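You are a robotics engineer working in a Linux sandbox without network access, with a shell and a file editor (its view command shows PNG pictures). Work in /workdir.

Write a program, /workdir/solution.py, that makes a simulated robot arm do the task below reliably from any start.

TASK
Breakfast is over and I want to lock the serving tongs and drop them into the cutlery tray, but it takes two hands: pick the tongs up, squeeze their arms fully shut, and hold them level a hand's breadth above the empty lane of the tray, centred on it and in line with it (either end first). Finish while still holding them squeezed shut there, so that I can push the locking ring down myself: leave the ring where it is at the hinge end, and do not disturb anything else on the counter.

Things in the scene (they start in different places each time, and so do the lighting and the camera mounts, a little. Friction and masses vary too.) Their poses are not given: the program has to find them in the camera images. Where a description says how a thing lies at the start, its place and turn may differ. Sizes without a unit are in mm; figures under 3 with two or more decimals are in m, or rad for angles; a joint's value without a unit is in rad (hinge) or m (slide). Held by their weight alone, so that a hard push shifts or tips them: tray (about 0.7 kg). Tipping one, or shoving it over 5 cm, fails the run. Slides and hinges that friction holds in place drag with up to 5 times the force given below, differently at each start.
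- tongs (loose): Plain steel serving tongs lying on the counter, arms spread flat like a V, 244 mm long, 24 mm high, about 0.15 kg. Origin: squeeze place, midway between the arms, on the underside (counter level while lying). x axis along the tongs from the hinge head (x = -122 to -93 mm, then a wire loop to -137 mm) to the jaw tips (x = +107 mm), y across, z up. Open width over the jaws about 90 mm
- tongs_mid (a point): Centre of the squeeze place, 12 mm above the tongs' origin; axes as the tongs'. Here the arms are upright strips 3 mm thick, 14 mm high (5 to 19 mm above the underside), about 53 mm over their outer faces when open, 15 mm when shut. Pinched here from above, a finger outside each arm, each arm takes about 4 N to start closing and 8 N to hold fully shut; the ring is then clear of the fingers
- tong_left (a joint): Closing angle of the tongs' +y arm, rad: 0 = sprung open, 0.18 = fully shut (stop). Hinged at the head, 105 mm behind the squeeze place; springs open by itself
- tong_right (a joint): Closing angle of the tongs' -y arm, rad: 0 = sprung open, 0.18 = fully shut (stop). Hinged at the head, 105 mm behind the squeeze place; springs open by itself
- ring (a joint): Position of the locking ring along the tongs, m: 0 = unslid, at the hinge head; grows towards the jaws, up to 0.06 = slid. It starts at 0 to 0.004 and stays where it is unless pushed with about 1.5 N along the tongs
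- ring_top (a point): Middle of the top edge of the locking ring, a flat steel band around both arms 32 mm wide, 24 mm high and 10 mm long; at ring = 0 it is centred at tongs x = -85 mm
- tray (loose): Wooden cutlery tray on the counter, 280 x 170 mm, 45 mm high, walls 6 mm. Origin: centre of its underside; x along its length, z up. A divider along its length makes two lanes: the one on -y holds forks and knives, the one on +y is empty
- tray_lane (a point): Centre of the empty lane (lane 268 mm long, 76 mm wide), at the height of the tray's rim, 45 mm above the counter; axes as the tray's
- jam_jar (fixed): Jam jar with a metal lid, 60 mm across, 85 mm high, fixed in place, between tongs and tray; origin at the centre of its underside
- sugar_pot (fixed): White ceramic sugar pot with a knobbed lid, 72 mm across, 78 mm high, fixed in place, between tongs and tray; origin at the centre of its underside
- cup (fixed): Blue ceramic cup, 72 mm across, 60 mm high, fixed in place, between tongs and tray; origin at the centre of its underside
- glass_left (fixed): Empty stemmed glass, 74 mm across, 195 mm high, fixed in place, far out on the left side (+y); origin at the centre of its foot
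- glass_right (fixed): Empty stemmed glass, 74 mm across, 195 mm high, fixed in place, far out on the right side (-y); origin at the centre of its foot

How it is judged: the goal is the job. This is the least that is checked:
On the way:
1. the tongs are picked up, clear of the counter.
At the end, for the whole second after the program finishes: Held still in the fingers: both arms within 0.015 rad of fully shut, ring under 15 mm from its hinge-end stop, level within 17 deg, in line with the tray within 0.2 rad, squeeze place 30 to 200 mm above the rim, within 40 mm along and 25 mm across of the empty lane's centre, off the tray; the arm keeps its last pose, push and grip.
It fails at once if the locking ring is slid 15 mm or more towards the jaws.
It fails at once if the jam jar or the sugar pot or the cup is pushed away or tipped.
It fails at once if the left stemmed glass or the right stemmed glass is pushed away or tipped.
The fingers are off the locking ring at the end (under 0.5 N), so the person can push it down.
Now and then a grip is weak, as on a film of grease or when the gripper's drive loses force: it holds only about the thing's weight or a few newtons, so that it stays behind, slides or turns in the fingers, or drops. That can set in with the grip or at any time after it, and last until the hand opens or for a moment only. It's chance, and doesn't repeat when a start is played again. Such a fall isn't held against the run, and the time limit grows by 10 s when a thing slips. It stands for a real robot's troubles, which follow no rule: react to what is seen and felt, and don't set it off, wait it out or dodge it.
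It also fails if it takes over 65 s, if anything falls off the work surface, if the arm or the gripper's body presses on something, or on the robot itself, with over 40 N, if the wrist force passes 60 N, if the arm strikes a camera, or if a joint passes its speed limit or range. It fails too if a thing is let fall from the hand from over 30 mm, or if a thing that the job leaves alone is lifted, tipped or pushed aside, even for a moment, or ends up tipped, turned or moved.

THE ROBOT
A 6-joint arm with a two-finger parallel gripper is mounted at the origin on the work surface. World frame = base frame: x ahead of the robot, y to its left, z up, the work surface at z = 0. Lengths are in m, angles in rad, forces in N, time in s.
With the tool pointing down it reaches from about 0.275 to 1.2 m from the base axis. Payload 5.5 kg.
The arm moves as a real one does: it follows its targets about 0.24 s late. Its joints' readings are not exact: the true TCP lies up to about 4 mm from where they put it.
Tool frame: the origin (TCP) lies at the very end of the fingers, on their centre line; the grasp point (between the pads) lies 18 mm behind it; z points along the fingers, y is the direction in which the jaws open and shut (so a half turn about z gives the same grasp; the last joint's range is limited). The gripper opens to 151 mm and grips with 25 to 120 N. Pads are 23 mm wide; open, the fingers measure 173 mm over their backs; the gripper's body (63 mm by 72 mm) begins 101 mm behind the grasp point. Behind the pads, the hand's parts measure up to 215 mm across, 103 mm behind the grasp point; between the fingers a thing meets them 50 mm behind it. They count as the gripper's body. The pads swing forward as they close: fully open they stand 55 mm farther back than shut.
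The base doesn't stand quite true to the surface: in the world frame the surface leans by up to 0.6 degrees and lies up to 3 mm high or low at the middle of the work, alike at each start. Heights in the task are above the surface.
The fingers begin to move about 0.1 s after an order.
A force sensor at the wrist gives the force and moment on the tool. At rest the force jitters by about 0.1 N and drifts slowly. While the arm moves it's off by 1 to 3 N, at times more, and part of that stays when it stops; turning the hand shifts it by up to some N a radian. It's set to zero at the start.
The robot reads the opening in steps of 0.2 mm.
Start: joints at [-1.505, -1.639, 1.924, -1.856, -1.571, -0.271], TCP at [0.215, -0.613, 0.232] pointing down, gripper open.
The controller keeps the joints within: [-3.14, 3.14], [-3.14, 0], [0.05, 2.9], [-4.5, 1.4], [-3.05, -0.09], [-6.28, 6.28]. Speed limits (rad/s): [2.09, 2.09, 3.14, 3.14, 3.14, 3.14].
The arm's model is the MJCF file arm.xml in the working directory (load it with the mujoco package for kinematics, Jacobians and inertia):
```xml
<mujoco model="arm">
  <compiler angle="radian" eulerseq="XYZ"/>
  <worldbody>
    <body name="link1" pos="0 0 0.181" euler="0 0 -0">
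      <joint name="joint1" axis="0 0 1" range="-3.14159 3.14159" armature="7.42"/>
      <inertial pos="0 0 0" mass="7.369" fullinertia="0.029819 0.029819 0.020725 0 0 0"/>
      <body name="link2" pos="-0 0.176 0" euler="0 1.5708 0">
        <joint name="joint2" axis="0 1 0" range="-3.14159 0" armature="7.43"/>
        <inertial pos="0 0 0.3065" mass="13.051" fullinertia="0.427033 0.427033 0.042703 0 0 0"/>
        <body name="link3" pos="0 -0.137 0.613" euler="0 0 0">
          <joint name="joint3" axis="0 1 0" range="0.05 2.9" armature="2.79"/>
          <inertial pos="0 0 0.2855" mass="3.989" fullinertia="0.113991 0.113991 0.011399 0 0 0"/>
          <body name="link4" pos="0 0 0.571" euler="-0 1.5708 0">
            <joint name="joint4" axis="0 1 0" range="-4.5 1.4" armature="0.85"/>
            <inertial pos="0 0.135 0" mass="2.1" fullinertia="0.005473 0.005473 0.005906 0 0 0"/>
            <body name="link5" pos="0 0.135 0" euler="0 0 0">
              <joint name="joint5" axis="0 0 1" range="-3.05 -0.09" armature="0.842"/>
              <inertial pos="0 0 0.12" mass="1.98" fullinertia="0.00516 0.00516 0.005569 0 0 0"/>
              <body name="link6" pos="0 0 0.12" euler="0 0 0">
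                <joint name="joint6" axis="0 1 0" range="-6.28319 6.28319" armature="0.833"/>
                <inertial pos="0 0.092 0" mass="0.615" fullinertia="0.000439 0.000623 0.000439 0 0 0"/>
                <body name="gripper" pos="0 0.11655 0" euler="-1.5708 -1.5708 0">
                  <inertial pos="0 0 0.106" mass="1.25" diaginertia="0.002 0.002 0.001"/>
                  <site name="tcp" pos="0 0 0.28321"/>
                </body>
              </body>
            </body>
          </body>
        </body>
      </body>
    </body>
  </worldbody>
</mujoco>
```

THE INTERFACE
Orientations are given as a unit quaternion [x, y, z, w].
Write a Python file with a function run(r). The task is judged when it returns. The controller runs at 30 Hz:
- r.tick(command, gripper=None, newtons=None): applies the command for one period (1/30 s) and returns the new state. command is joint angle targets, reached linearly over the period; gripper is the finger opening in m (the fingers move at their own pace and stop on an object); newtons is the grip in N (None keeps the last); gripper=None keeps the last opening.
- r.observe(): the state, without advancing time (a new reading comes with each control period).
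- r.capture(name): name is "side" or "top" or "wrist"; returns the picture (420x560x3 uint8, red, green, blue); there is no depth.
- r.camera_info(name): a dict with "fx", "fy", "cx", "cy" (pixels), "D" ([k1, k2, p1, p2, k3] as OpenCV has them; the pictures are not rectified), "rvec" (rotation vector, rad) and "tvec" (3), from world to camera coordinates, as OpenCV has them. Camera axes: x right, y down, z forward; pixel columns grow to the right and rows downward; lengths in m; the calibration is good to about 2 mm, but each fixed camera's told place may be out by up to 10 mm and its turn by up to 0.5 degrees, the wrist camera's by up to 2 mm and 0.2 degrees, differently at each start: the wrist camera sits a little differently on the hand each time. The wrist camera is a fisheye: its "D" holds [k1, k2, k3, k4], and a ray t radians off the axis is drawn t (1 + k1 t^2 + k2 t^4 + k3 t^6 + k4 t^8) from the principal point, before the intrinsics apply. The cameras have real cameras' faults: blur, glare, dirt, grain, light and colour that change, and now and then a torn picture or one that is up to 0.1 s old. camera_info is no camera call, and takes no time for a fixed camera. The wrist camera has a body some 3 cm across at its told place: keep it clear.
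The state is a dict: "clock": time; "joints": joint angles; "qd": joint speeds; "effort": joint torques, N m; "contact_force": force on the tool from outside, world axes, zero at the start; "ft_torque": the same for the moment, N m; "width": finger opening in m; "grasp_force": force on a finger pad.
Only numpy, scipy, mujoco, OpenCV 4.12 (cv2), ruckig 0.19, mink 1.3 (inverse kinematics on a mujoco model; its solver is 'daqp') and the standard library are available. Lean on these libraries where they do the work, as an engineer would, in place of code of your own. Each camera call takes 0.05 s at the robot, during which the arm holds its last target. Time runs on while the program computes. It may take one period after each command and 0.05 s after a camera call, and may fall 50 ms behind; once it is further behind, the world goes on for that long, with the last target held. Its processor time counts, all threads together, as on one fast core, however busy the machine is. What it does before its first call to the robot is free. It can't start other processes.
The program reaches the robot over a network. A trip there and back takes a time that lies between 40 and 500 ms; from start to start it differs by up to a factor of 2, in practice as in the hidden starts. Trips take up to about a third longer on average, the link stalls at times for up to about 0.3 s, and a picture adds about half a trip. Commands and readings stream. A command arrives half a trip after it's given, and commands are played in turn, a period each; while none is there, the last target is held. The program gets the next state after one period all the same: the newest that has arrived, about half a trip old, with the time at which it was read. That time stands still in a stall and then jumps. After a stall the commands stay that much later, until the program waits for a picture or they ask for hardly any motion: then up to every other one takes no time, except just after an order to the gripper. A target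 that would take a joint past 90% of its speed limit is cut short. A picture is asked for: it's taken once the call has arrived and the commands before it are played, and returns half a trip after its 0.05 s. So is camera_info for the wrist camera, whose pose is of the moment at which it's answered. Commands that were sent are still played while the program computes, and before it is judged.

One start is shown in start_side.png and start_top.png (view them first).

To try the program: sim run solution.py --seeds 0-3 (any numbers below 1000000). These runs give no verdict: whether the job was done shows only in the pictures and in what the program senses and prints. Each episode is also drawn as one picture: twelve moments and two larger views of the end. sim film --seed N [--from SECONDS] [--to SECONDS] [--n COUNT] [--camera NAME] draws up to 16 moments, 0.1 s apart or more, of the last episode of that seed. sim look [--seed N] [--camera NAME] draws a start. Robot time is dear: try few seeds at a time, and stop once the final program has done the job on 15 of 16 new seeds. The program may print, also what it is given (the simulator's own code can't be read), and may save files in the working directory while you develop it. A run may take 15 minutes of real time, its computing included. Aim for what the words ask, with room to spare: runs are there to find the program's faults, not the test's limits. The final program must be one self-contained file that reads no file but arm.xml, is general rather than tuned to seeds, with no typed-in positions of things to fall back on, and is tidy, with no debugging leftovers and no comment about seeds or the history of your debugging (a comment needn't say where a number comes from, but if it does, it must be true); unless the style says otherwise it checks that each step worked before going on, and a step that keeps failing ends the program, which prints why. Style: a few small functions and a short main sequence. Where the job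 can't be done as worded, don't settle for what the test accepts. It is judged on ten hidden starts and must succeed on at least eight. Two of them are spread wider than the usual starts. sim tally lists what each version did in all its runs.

View /workdir/start_side.png

View /workdir/start_top.png

```bash
cd /workdir; ls -la; sim --help; sim run --help; sim look --help; sim film --help; nproc
```

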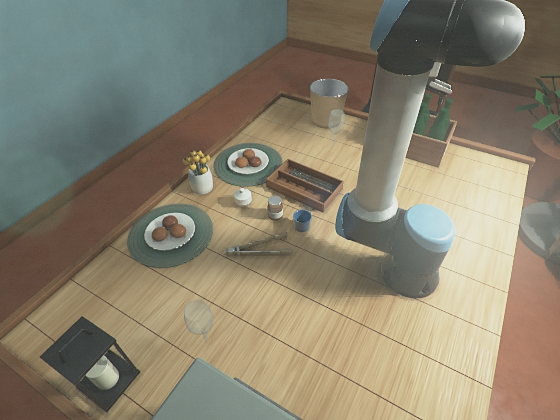

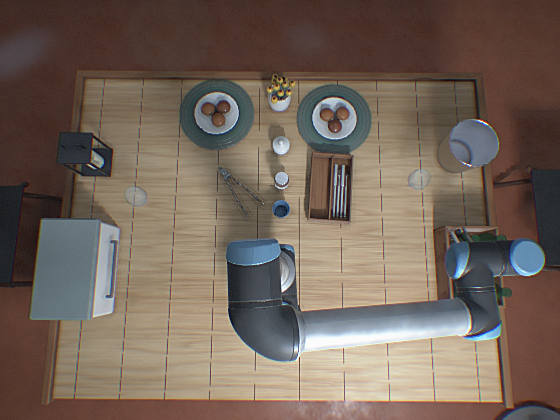

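```text
total 708
drwxr-xr-x  3 agent agent   4096 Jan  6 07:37 .
drwxr-xr-x 23 root  root    4096 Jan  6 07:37 ..
-rw-r--r--  1 agent agent   1917 Jan  1  1970 arm.xml
drwxr-xr-x  2 agent agent   4096 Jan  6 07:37 pics
-rw-r--r--  1 agent agent 351176 Jan  1  1970 start_side.png
-rw-r--r--  1 agent agent 355768 Jan  1  1970 start_top.png
usage: sim [-h] {run,look,film,tally} ...

positional arguments:
  {run,look,film,tally}

options:
  -h, --help            show this help message and exit
usage: sim run [-h] [--seeds SEEDS] [--film] program

positional arguments:
  program

options:
  -h, --help     show this help message and exit
  --seeds SEEDS
  --film
usage: sim look [-h] [--seed SEED] [--camera CAMERA]

options:
  -h, --help       show this help message and exit
  --seed SEED
  --camera CAMERA
usage: sim film [-h] [--seed SEED] [--from START] [--to STOP] [--n N]
                [--camera CAMERA]

options:
  -h, --help       show this help message and exit
  --seed SEED
  --from START
  --to STOP
  --n N
  --camera CAMERA
4
```

```bash
cd /workdir; for s in 1 2 3 4 5 6; do sim look --seed $s --camera top; done; sim look --seed 1 --camera wrist; sim look --seed 1;  ls pics; sim tally
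```

```text
picture: /workdir/pics/look_1.png
picture: /workdir/pics/look_2.png
picture: /workdir/pics/look_3.png
picture: /workdir/pics/look_4.png
picture: /workdir/pics/look_5.png
picture: /workdir/pics/look_6.png
picture: /workdir/pics/look_7.png
picture: /workdir/pics/look_8.png
look_1.png
look_2.png
look_3.png
look_4.png
look_5.png
look_6.png
look_7.png
look_8.png
no runs yet
```

```bash
cd /workdir; python -c "
import cv2,numpy as np
I=[cv2.imread(f'pics/look_{i}.png') for i in range(1,9)]
print([i.shape for i in I])
cv2.imwrite('m.png',np.vstack([np.hstack(I[0:3]),np.hstack(I[3:6])]))"
```

View /workdir/m.png

View /workdir/pics/look_7.png

View /workdir/pics/look_8.png

```text
[(420, 560, 3), (420, 560, 3), (420, 560, 3), (420, 560, 3), (420, 560, 3), (420, 560, 3), (420, 560, 3), (420, 560, 3)]
```

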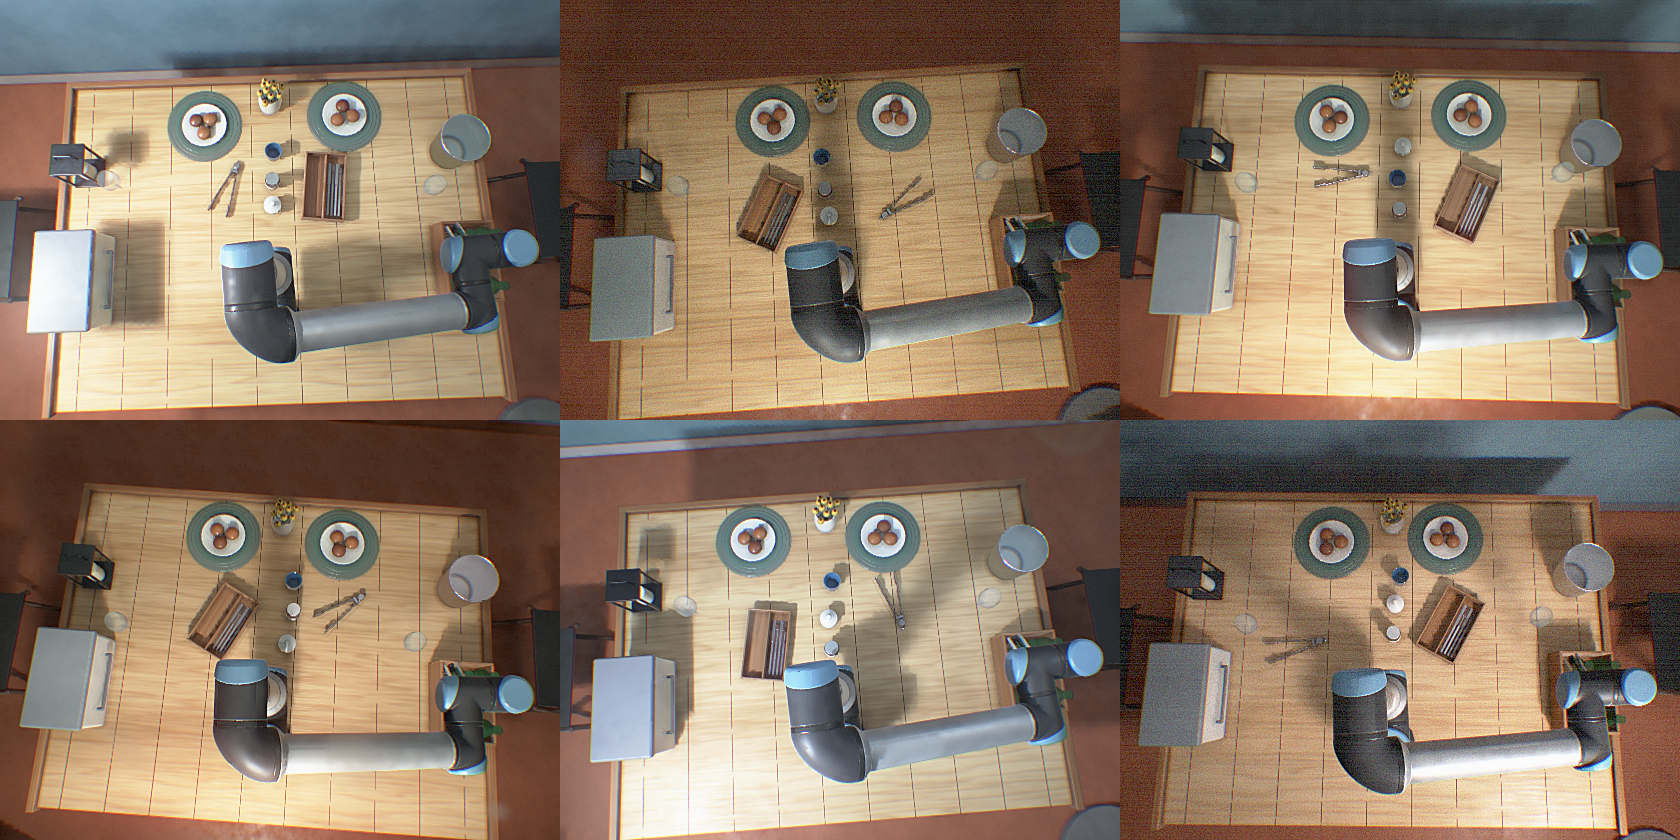

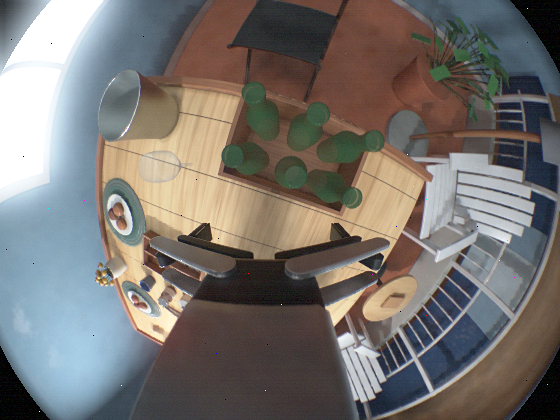

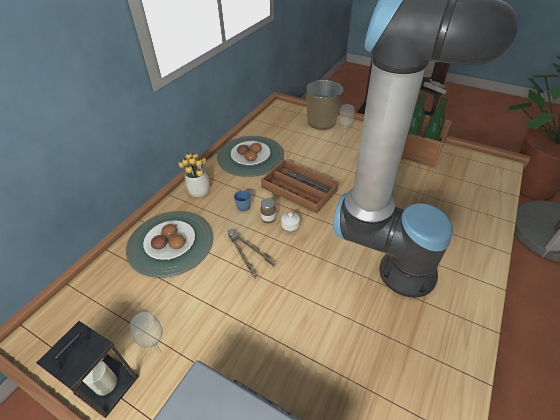

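```bash
cd /workdir; mkdir -p data; cat > probe.py <<'E'
import numpy as np, mujoco, cv2, pickle, time
from scipy.spatial.transform import Rotation as Rot
M=mujoco.MjModel.from_xml_path('arm.xml'); D=mujoco.MjData(M)
def fk(q):
    D.qpos[:]=q; mujoco.mj_kinematics(M,D); mujoco.mj_comPos(M,D)
    return D.site_xpos[0].copy(), D.site_xmat[0].reshape(3,3).copy()
def down(yaw): return Rot.from_euler('z',yaw).as_matrix()@np.diag([1.,-1,-1])
def ik(p,R,q):
    q=np.array(q,float); J=np.zeros((6,6))
    for _ in range(100):
        a,B=fk(q); e=np.r_[p-a,Rot.from_matrix(R@B.T).as_rotvec()]
        if np.linalg.norm(e)<1e-6: break
        mujoco.mj_jacSite(M,D,J[:3],J[3:],0); d=np.linalg.solve(J,e); q+=d*min(1,.3/abs(d).max())
    return q
def run(r):
    s=r.observe(); q=np.array(s['joints']); p,R=fk(q); print(s,p,R)
    log=[]; tr=[]
    def snap(n):
        t=r.observe()['clock']; im=r.capture(n); i=r.camera_info(n); s=r.observe(); log.append((n,im,i,s)); print(n,t,s['clock'])
    for n in ('top','side','wrist'): snap(n); print(log[-1][2])
    yaw0=np.arctan2(R[1,0],R[0,0]); print(yaw0)
    def go(q1,T,g=None):
        nonlocal q
        for u in np.linspace(0,1,int(T*30))[1:]:
            c=q+(q1-q)*(10*u**3-15*u**4+6*u**5); tr.append((c,r.tick(c,g)))
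        q=q1
        for _ in range(20): tr.append((q,r.tick(q,g)))
    go(ik(p+[0,0,.15],R,q),1)
    go(ik(np.array([.45,-.22,.35]),down(yaw0+.8),q),2); snap('wrist')
    go(ik(np.array([.45,-.22,.17]),down(yaw0+.8),q),1); snap('wrist')
    go(ik(np.array([.45,.22,.17]),down(yaw0+1.6),q),2); snap('wrist')
    go(q,.5,0.0);go(q,.5,0.0); snap('wrist'); snap('top');snap('side')
    pickle.dump((log,tr),open(f'data/probe_{time.time():.0f}_{int(log[0][1].sum())}.pkl','wb'))
E
sim run probe.py --seeds 1-2; ls data
```

```text
seed 1: ran (18.47 s)
  peaks (forces smoothed over 0.04 s; joint_speed as a share of its limit): {'wrist_N': 1.5, 'joint_speed': 0.39}
  printed:
    {'clock': 0.0, 'joints': array([-1.50499898, -1.63869714,  1.92420097, -1.85630403, -1.57079762,
           -0.2709969 ]), 'qd': array([-0.00079448,  0.00075107, -0.00315379, -0.00031729,  0.00416792,
            0.00268539]), 'effort': array([ 5.75006312e-02, -4.02804035e+01, -4.72366903e+01, -4.56212253e+00,
            5.18026471e-02,  2.97314483e-02]), 'contact_force': array([0., 0., 0.]), 'ft_torque': array([0.00754456, 0.00502942, 0.00284287]), 'grasp_force': 0.0, 'width': 0.150715} [ 0.2148008  -0.61349958  0.23200817] [[ 3.30466612e-01 -9.43817683e-01 -4.98885135e-06]
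     [-9.43817683e-01 -3.30466612e-01  2.16678728e-06]
     [-3.69370096e-06  3.99251527e-06 -1.00000000e+00]]
    top 0.0 0.3417
    {'fx': 428.39124999999996, 'fy': 428.39124999999996, 'cx': 276.79625000000004, 'cy': 189.97875, 'D': array([0., 0., 0., 0., 0.]), 'rvec': array([ 2.0697063 , -2.14481436,  0.20257432]), 'tvec': array([0.01814339, 0.49970126, 1.6711664 ])}
    side 0.3417 0.8833
    {'fx': 360.955, 'fy': 360.955, 'cx': 279.5, 'cy': 209.5, 'D': array([-0.,  0.,  0.,  0.,  0.]), 'rvec': array([ 0.68141673, -2.64994293,  1.07803895]), 'tvec': array([0.43297451, 0.21709764, 1.23524782])}
    wrist 0.8833 1.725
    {'fx': 151.34583333333333, 'fy': 151.34583333333333, 'cx': 279.5, 'cy': 209.5, 'D': array([ 0.1158, -0.0274,  0.    ,  0.    ]), 'rvec': array([-0.51296133,  3.01416214,  0.46361617]), 'tvec': array([-0.00994376,  0.56079822,  0.65277432])}
    -1.2339984065638043
    wrist 5.9833 6.8417
    wrist 8.4833 9.3667
    wrist 11.9917 12.85
    wrist 15.1333 15.9833
    top 15.9833 16.5083
    side 16.5083 17.0167
seed 2: ran (16.99 s)
  peaks (forces smoothed over 0.04 s; joint_speed as a share of its limit): {'wrist_N': 1.49, 'joint_speed': 0.39}
  printed:
    {'clock': 0.0, 'joints': array([-1.50499127, -1.63869694,  1.92420466, -1.85629886, -1.57080386,
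           -0.2709923 ]), 'qd': array([-0.0012232 , -0.00139539,  0.0019682 ,  0.00106621,  0.00250209,
           -0.00284227]), 'effort': array([ 5.07150251e-02, -4.03084506e+01, -4.72536818e+01, -4.56748210e+00,
            1.95293807e-02, -2.28185718e-02]), 'contact_force': array([0., 0., 0.]), 'ft_torque': array([-0.00011582,  0.00109606,  0.00082653]), 'grasp_force': 0.0, 'width': 0.150715} [ 0.21480278 -0.61349397  0.23200497] [[ 3.30469555e-01 -9.43816652e-01 -1.18094715e-05]
     [-9.43816652e-01 -3.30469555e-01  1.07940396e-05]
     [-1.40902651e-05  7.57887440e-06 -1.00000000e+00]]
    top 0.0 0.275
    {'fx': 428.39124999999996, 'fy': 428.39124999999996, 'cx': 276.79625000000004, 'cy': 189.97875, 'D': array([0., 0., 0., 0., 0.]), 'rvec': array([ 2.04075007, -2.18672747,  0.22193991]), 'tvec': array([0.01573851, 0.51679011, 1.67750161])}
    side 0.275 0.675
    {'fx': 360.955, 'fy': 360.955, 'cx': 279.5, 'cy': 209.5, 'D': array([-0.,  0.,  0.,  0.,  0.]), 'rvec': array([ 0.72713965, -2.63515249,  1.0823168 ]), 'tvec': array([0.44235757, 0.24539601, 1.24984471])}
    wrist 0.675 1.3083
    {'fx': 151.34583333333333, 'fy': 151.34583333333333, 'cx': 279.5, 'cy': 209.5, 'D': array([ 0.1158, -0.0274,  0.    ,  0.    ]), 'rvec': array([-0.51296139,  3.01416221,  0.46361624]), 'tvec': array([-0.00993999,  0.56079608,  0.65277429])}
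    -1.23399528876294
    wrist 5.5833 6.2417
    wrist 7.8667 8.5167
    wrist 11.15 11.8
    wrist 14.075 14.7833
    top 14.7833 15.175
    side 15.175 15.575
seed 1 drawn, picture: /workdir/pics/film_2_1.png
seed 2 drawn, picture: /workdir/pics/film_2_2.png
2 run
probe_1799221099_69597680.pkl
probe_1799221100_91030780.pkl
```

```bash
cd /workdir; cat > a.py <<'E'
import pickle,glob,cv2,numpy as np
from probe import *
np.set_printoptions(precision=4,suppress=True)
for k,f in enumerate(sorted(glob.glob('data/probe*'))):
    log,tr=pickle.load(open(f,'rb'))
    W=[l for l in log if l[0]=='wrist']
    for n,im,i,s in W:
        p,R=fk(s['joints']); Rc=cv2.Rodrigues(i['rvec'])[0]; c=-Rc.T@i['tvec']
        print(p,R.T@(c-p),(R.T@Rc.T).ravel(),s['width'],s['grasp_force'])
    for n,im,i,s in log[:2]:
        Rc=cv2.Rodrigues(i['rvec'])[0]; print(n,-Rc.T@i['tvec'])
    I=[cv2.resize(w[1][...,::-1],None,fx=1.7,fy=1.7,interpolation=cv2.INTER_CUBIC) for w in W[1:]]
    cv2.imwrite(f'm{k}.png',np.vstack([np.hstack(I[:2]),np.hstack(I[2:])]))
    for c,s in tr[-70::3]: print(round(s['clock'],2),round(s['width'],4),s['grasp_force'],fk(s['joints'])[0]-fk(c)[0],s['contact_force'])
E
python a.py
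```

View /workdir/m0.png

View /workdir/m1.png

View /workdir/pics/film_2_1.png

```text
[ 0.2148 -0.6135  0.232 ] [ 0.0809  0.0107 -0.2223] [ 0.0001 -0.9539 -0.3002  1.      0.0006 -0.0017  0.0018 -0.3002  0.9539] 0.150715 0.0
[ 0.45 -0.22  0.35] [ 0.0809  0.0107 -0.2223] [ 0.     -0.9539 -0.3002  1.      0.0006 -0.0017  0.0018 -0.3002  0.9539] 0.150715 0.0
[ 0.45 -0.22  0.17] [ 0.0809  0.0107 -0.2223] [ 0.0001 -0.9539 -0.3002  1.      0.0006 -0.0017  0.0018 -0.3002  0.9539] 0.150715 0.0
[0.45 0.22 0.17] [ 0.0809  0.0107 -0.2223] [ 0.0001 -0.9539 -0.3002  1.      0.0006 -0.0017  0.0018 -0.3002  0.9539] 0.150715 0.0
[0.45 0.22 0.17] [ 0.0809  0.0107 -0.2223] [ 0.     -0.9539 -0.3002  1.      0.0006 -0.0017  0.0018 -0.3002  0.9539] -0.0 0.0
top [ 0.1643 -0.0012  1.7477]
side [0.02   0.8314 1.0613]
11.11 0.1507 0.0 [ 0.0005 -0.001   0.    ] [-0.8058  1.8207  0.2558]
11.87 0.1507 0.0 [ 0. -0.  0.] [-0.4432  1.6871  0.1853]
11.98 0.1507 0.0 [0. 0. 0.] [-0.5525  1.5316  0.1697]
12.07 0.1507 0.0 [-0. -0.  0.] [-0.5807  1.4794  0.1034]
12.16 0.1503 0.0 [-0. -0. -0.] [-0.3984  1.6514 -0.1952]
12.28 0.1376 0.0 [ 0. -0.  0.] [-0.637   1.4643  0.1852]
12.38 0.1215 0.0 [-0. -0. -0.] [-0.5874  1.4526  0.17  ]
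12.47 0.1049 0.0 [-0. -0. -0.] [-0.6496  1.5489  0.1384]
12.57 0.0847 0.0 [-0. -0.  0.] [-0.4023  1.5464 -0.1108]
12.68 0.0671 0.0 [-0. -0. -0.] [-0.6469  1.5363  0.0154]
12.78 0.0512 0.0 [-0. -0. -0.] [-0.558   1.4707  0.0657]
12.88 0.0365 0.0 [-0.  0. -0.] [-0.5478  1.4453  0.0626]
12.97 0.0219 0.0 [-0.  0. -0.] [-0.518   1.4929  0.2411]
13.07 0.0045 0.0 [ 0. -0.  0.] [-0.4835  1.3405  0.3879]
13.18 0.0 0.0 [-0. -0.  0.] [-0.5381  1.468   0.2665]
13.28 0.0 0.0 [-0. -0. -0.] [-0.5018  1.6156  0.4039]
13.38 0.0 0.0 [-0.  0.  0.] [-0.653   1.4276  0.2184]
13.47 0.0 0.0 [-0. -0.  0.] [-0.6749  1.5583  0.1519]
13.57 0.0 0.0 [0. 0. 0.] [-0.5663  1.4766  0.1923]
13.68 0.0 0.0 [0. 0. 0.] [-0.5475  1.4766  0.3013]
13.77 0.0 0.0 [-0.  0.  0.] [-0.5041  1.5964  0.0681]
13.87 0.0 0.0 [-0.  0.  0.] [-0.4241  1.5219  0.2151]
13.97 0.0 0.0 [-0.  0. -0.] [-0.5163  1.4399  0.0512]
14.07 -0.0 0.0 [0. 0. 0.] [-0.5269  1.4577  0.287 ]
[ 0.2148 -0.6135  0.232 ] [ 0.0809  0.0107 -0.2223] [ 0.     -0.9539 -0.3002  1.      0.0006 -0.0017  0.0018 -0.3002  0.9539] 0.150715 0.0
[ 0.45 -0.22  0.35] [ 0.0809  0.0107 -0.2223] [ 0.0001 -0.9539 -0.3002  1.      0.0006 -0.0017  0.0018 -0.3002  0.9539] 0.150715 0.0
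[ 0.45 -0.22  0.17] [ 0.0809  0.0107 -0.2223] [ 0.0001 -0.9539 -0.3002  1.      0.0006 -0.0017  0.0018 -0.3002  0.9539] 0.150715 0.0
[0.45 0.22 0.17] [ 0.0809  0.0107 -0.2223] [ 0.0001 -0.9539 -0.3002  1.      0.0006 -0.0017  0.0018 -0.3002  0.9539] 0.150715 0.0
[0.45 0.22 0.17] [ 0.0809  0.0107 -0.2223] [ 0.0001 -0.9539 -0.3002  1.      0.0006 -0.0017  0.0018 -0.3002  0.9539] -0.0 0.0
top [ 0.1493 -0.0162  1.7379]
side [0.0225 0.8251 1.0388]
11.96 0.1507 0.0 [ 0.0008 -0.0017  0.    ] [1.174  5.7779 0.2391]
12.93 0.1507 0.0 [ 0. -0.  0.] [0.9065 5.6505 0.2919]
13.03 0.1507 0.0 [ 0. -0.  0.] [0.969  5.8432 0.3129]
13.12 0.1507 0.0 [-0. -0.  0.] [1.0121 5.7637 0.2961]
13.23 0.1507 0.0 [ 0.  0. -0.] [0.8469 5.7264 0.3313]
13.33 0.1464 0.0 [0. 0. 0.] [0.902  5.8203 0.3221]
13.42 0.1365 0.0 [-0. -0.  0.] [0.851  5.7485 0.3437]
13.53 0.1202 0.0 [-0. -0. -0.] [0.9285 5.7526 0.1917]
13.62 0.1017 0.0 [-0.  0.  0.] [1.1462 5.7998 0.3303]
13.7 0.0862 0.0 [-0.  0. -0.] [ 0.904   5.7521 -0.1433]
13.82 0.0658 0.0 [-0.  0. -0.] [ 0.906   5.8298 -0.0245]
13.93 0.0499 0.0 [-0.  0. -0.] [0.9064 5.868  0.0634]
14.03 0.0338 0.0 [-0.  0. -0.] [1.1113 5.6177 0.0861]
14.12 0.0191 0.0 [-0. -0. -0.] [0.9588 5.675  0.1373]
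14.21 0.0045 0.0 [-0. -0. -0.] [0.8685 5.7823 0.2935]
14.32 0.0 0.0 [ 0.  0. -0.] [0.7751 5.655  0.2169]
14.42 0.0 0.0 [-0.  0. -0.] [0.8039 5.7421 0.1177]
14.53 -0.0 0.0 [ 0. -0. -0.] [0.7604 5.7832 0.1911]
14.62 -0.0 0.0 [-0.  0. -0.] [0.8189 5.7635 0.1737]
14.71 0.0 0.0 [-0.  0. -0.] [0.9324 5.74   0.1999]
14.83 0.0 0.0 [-0.  0. -0.] [0.9231 5.7637 0.2889]
14.92 0.0 0.0 [ 0. -0. -0.] [0.9076 5.862  0.2428]
15.03 0.0 0.0 [ 0. -0. -0.] [0.912  5.7717 0.3671]
15.13 -0.0 0.0 [-0.  0.  0.] [0.9783 5.7873 0.347 ]
```

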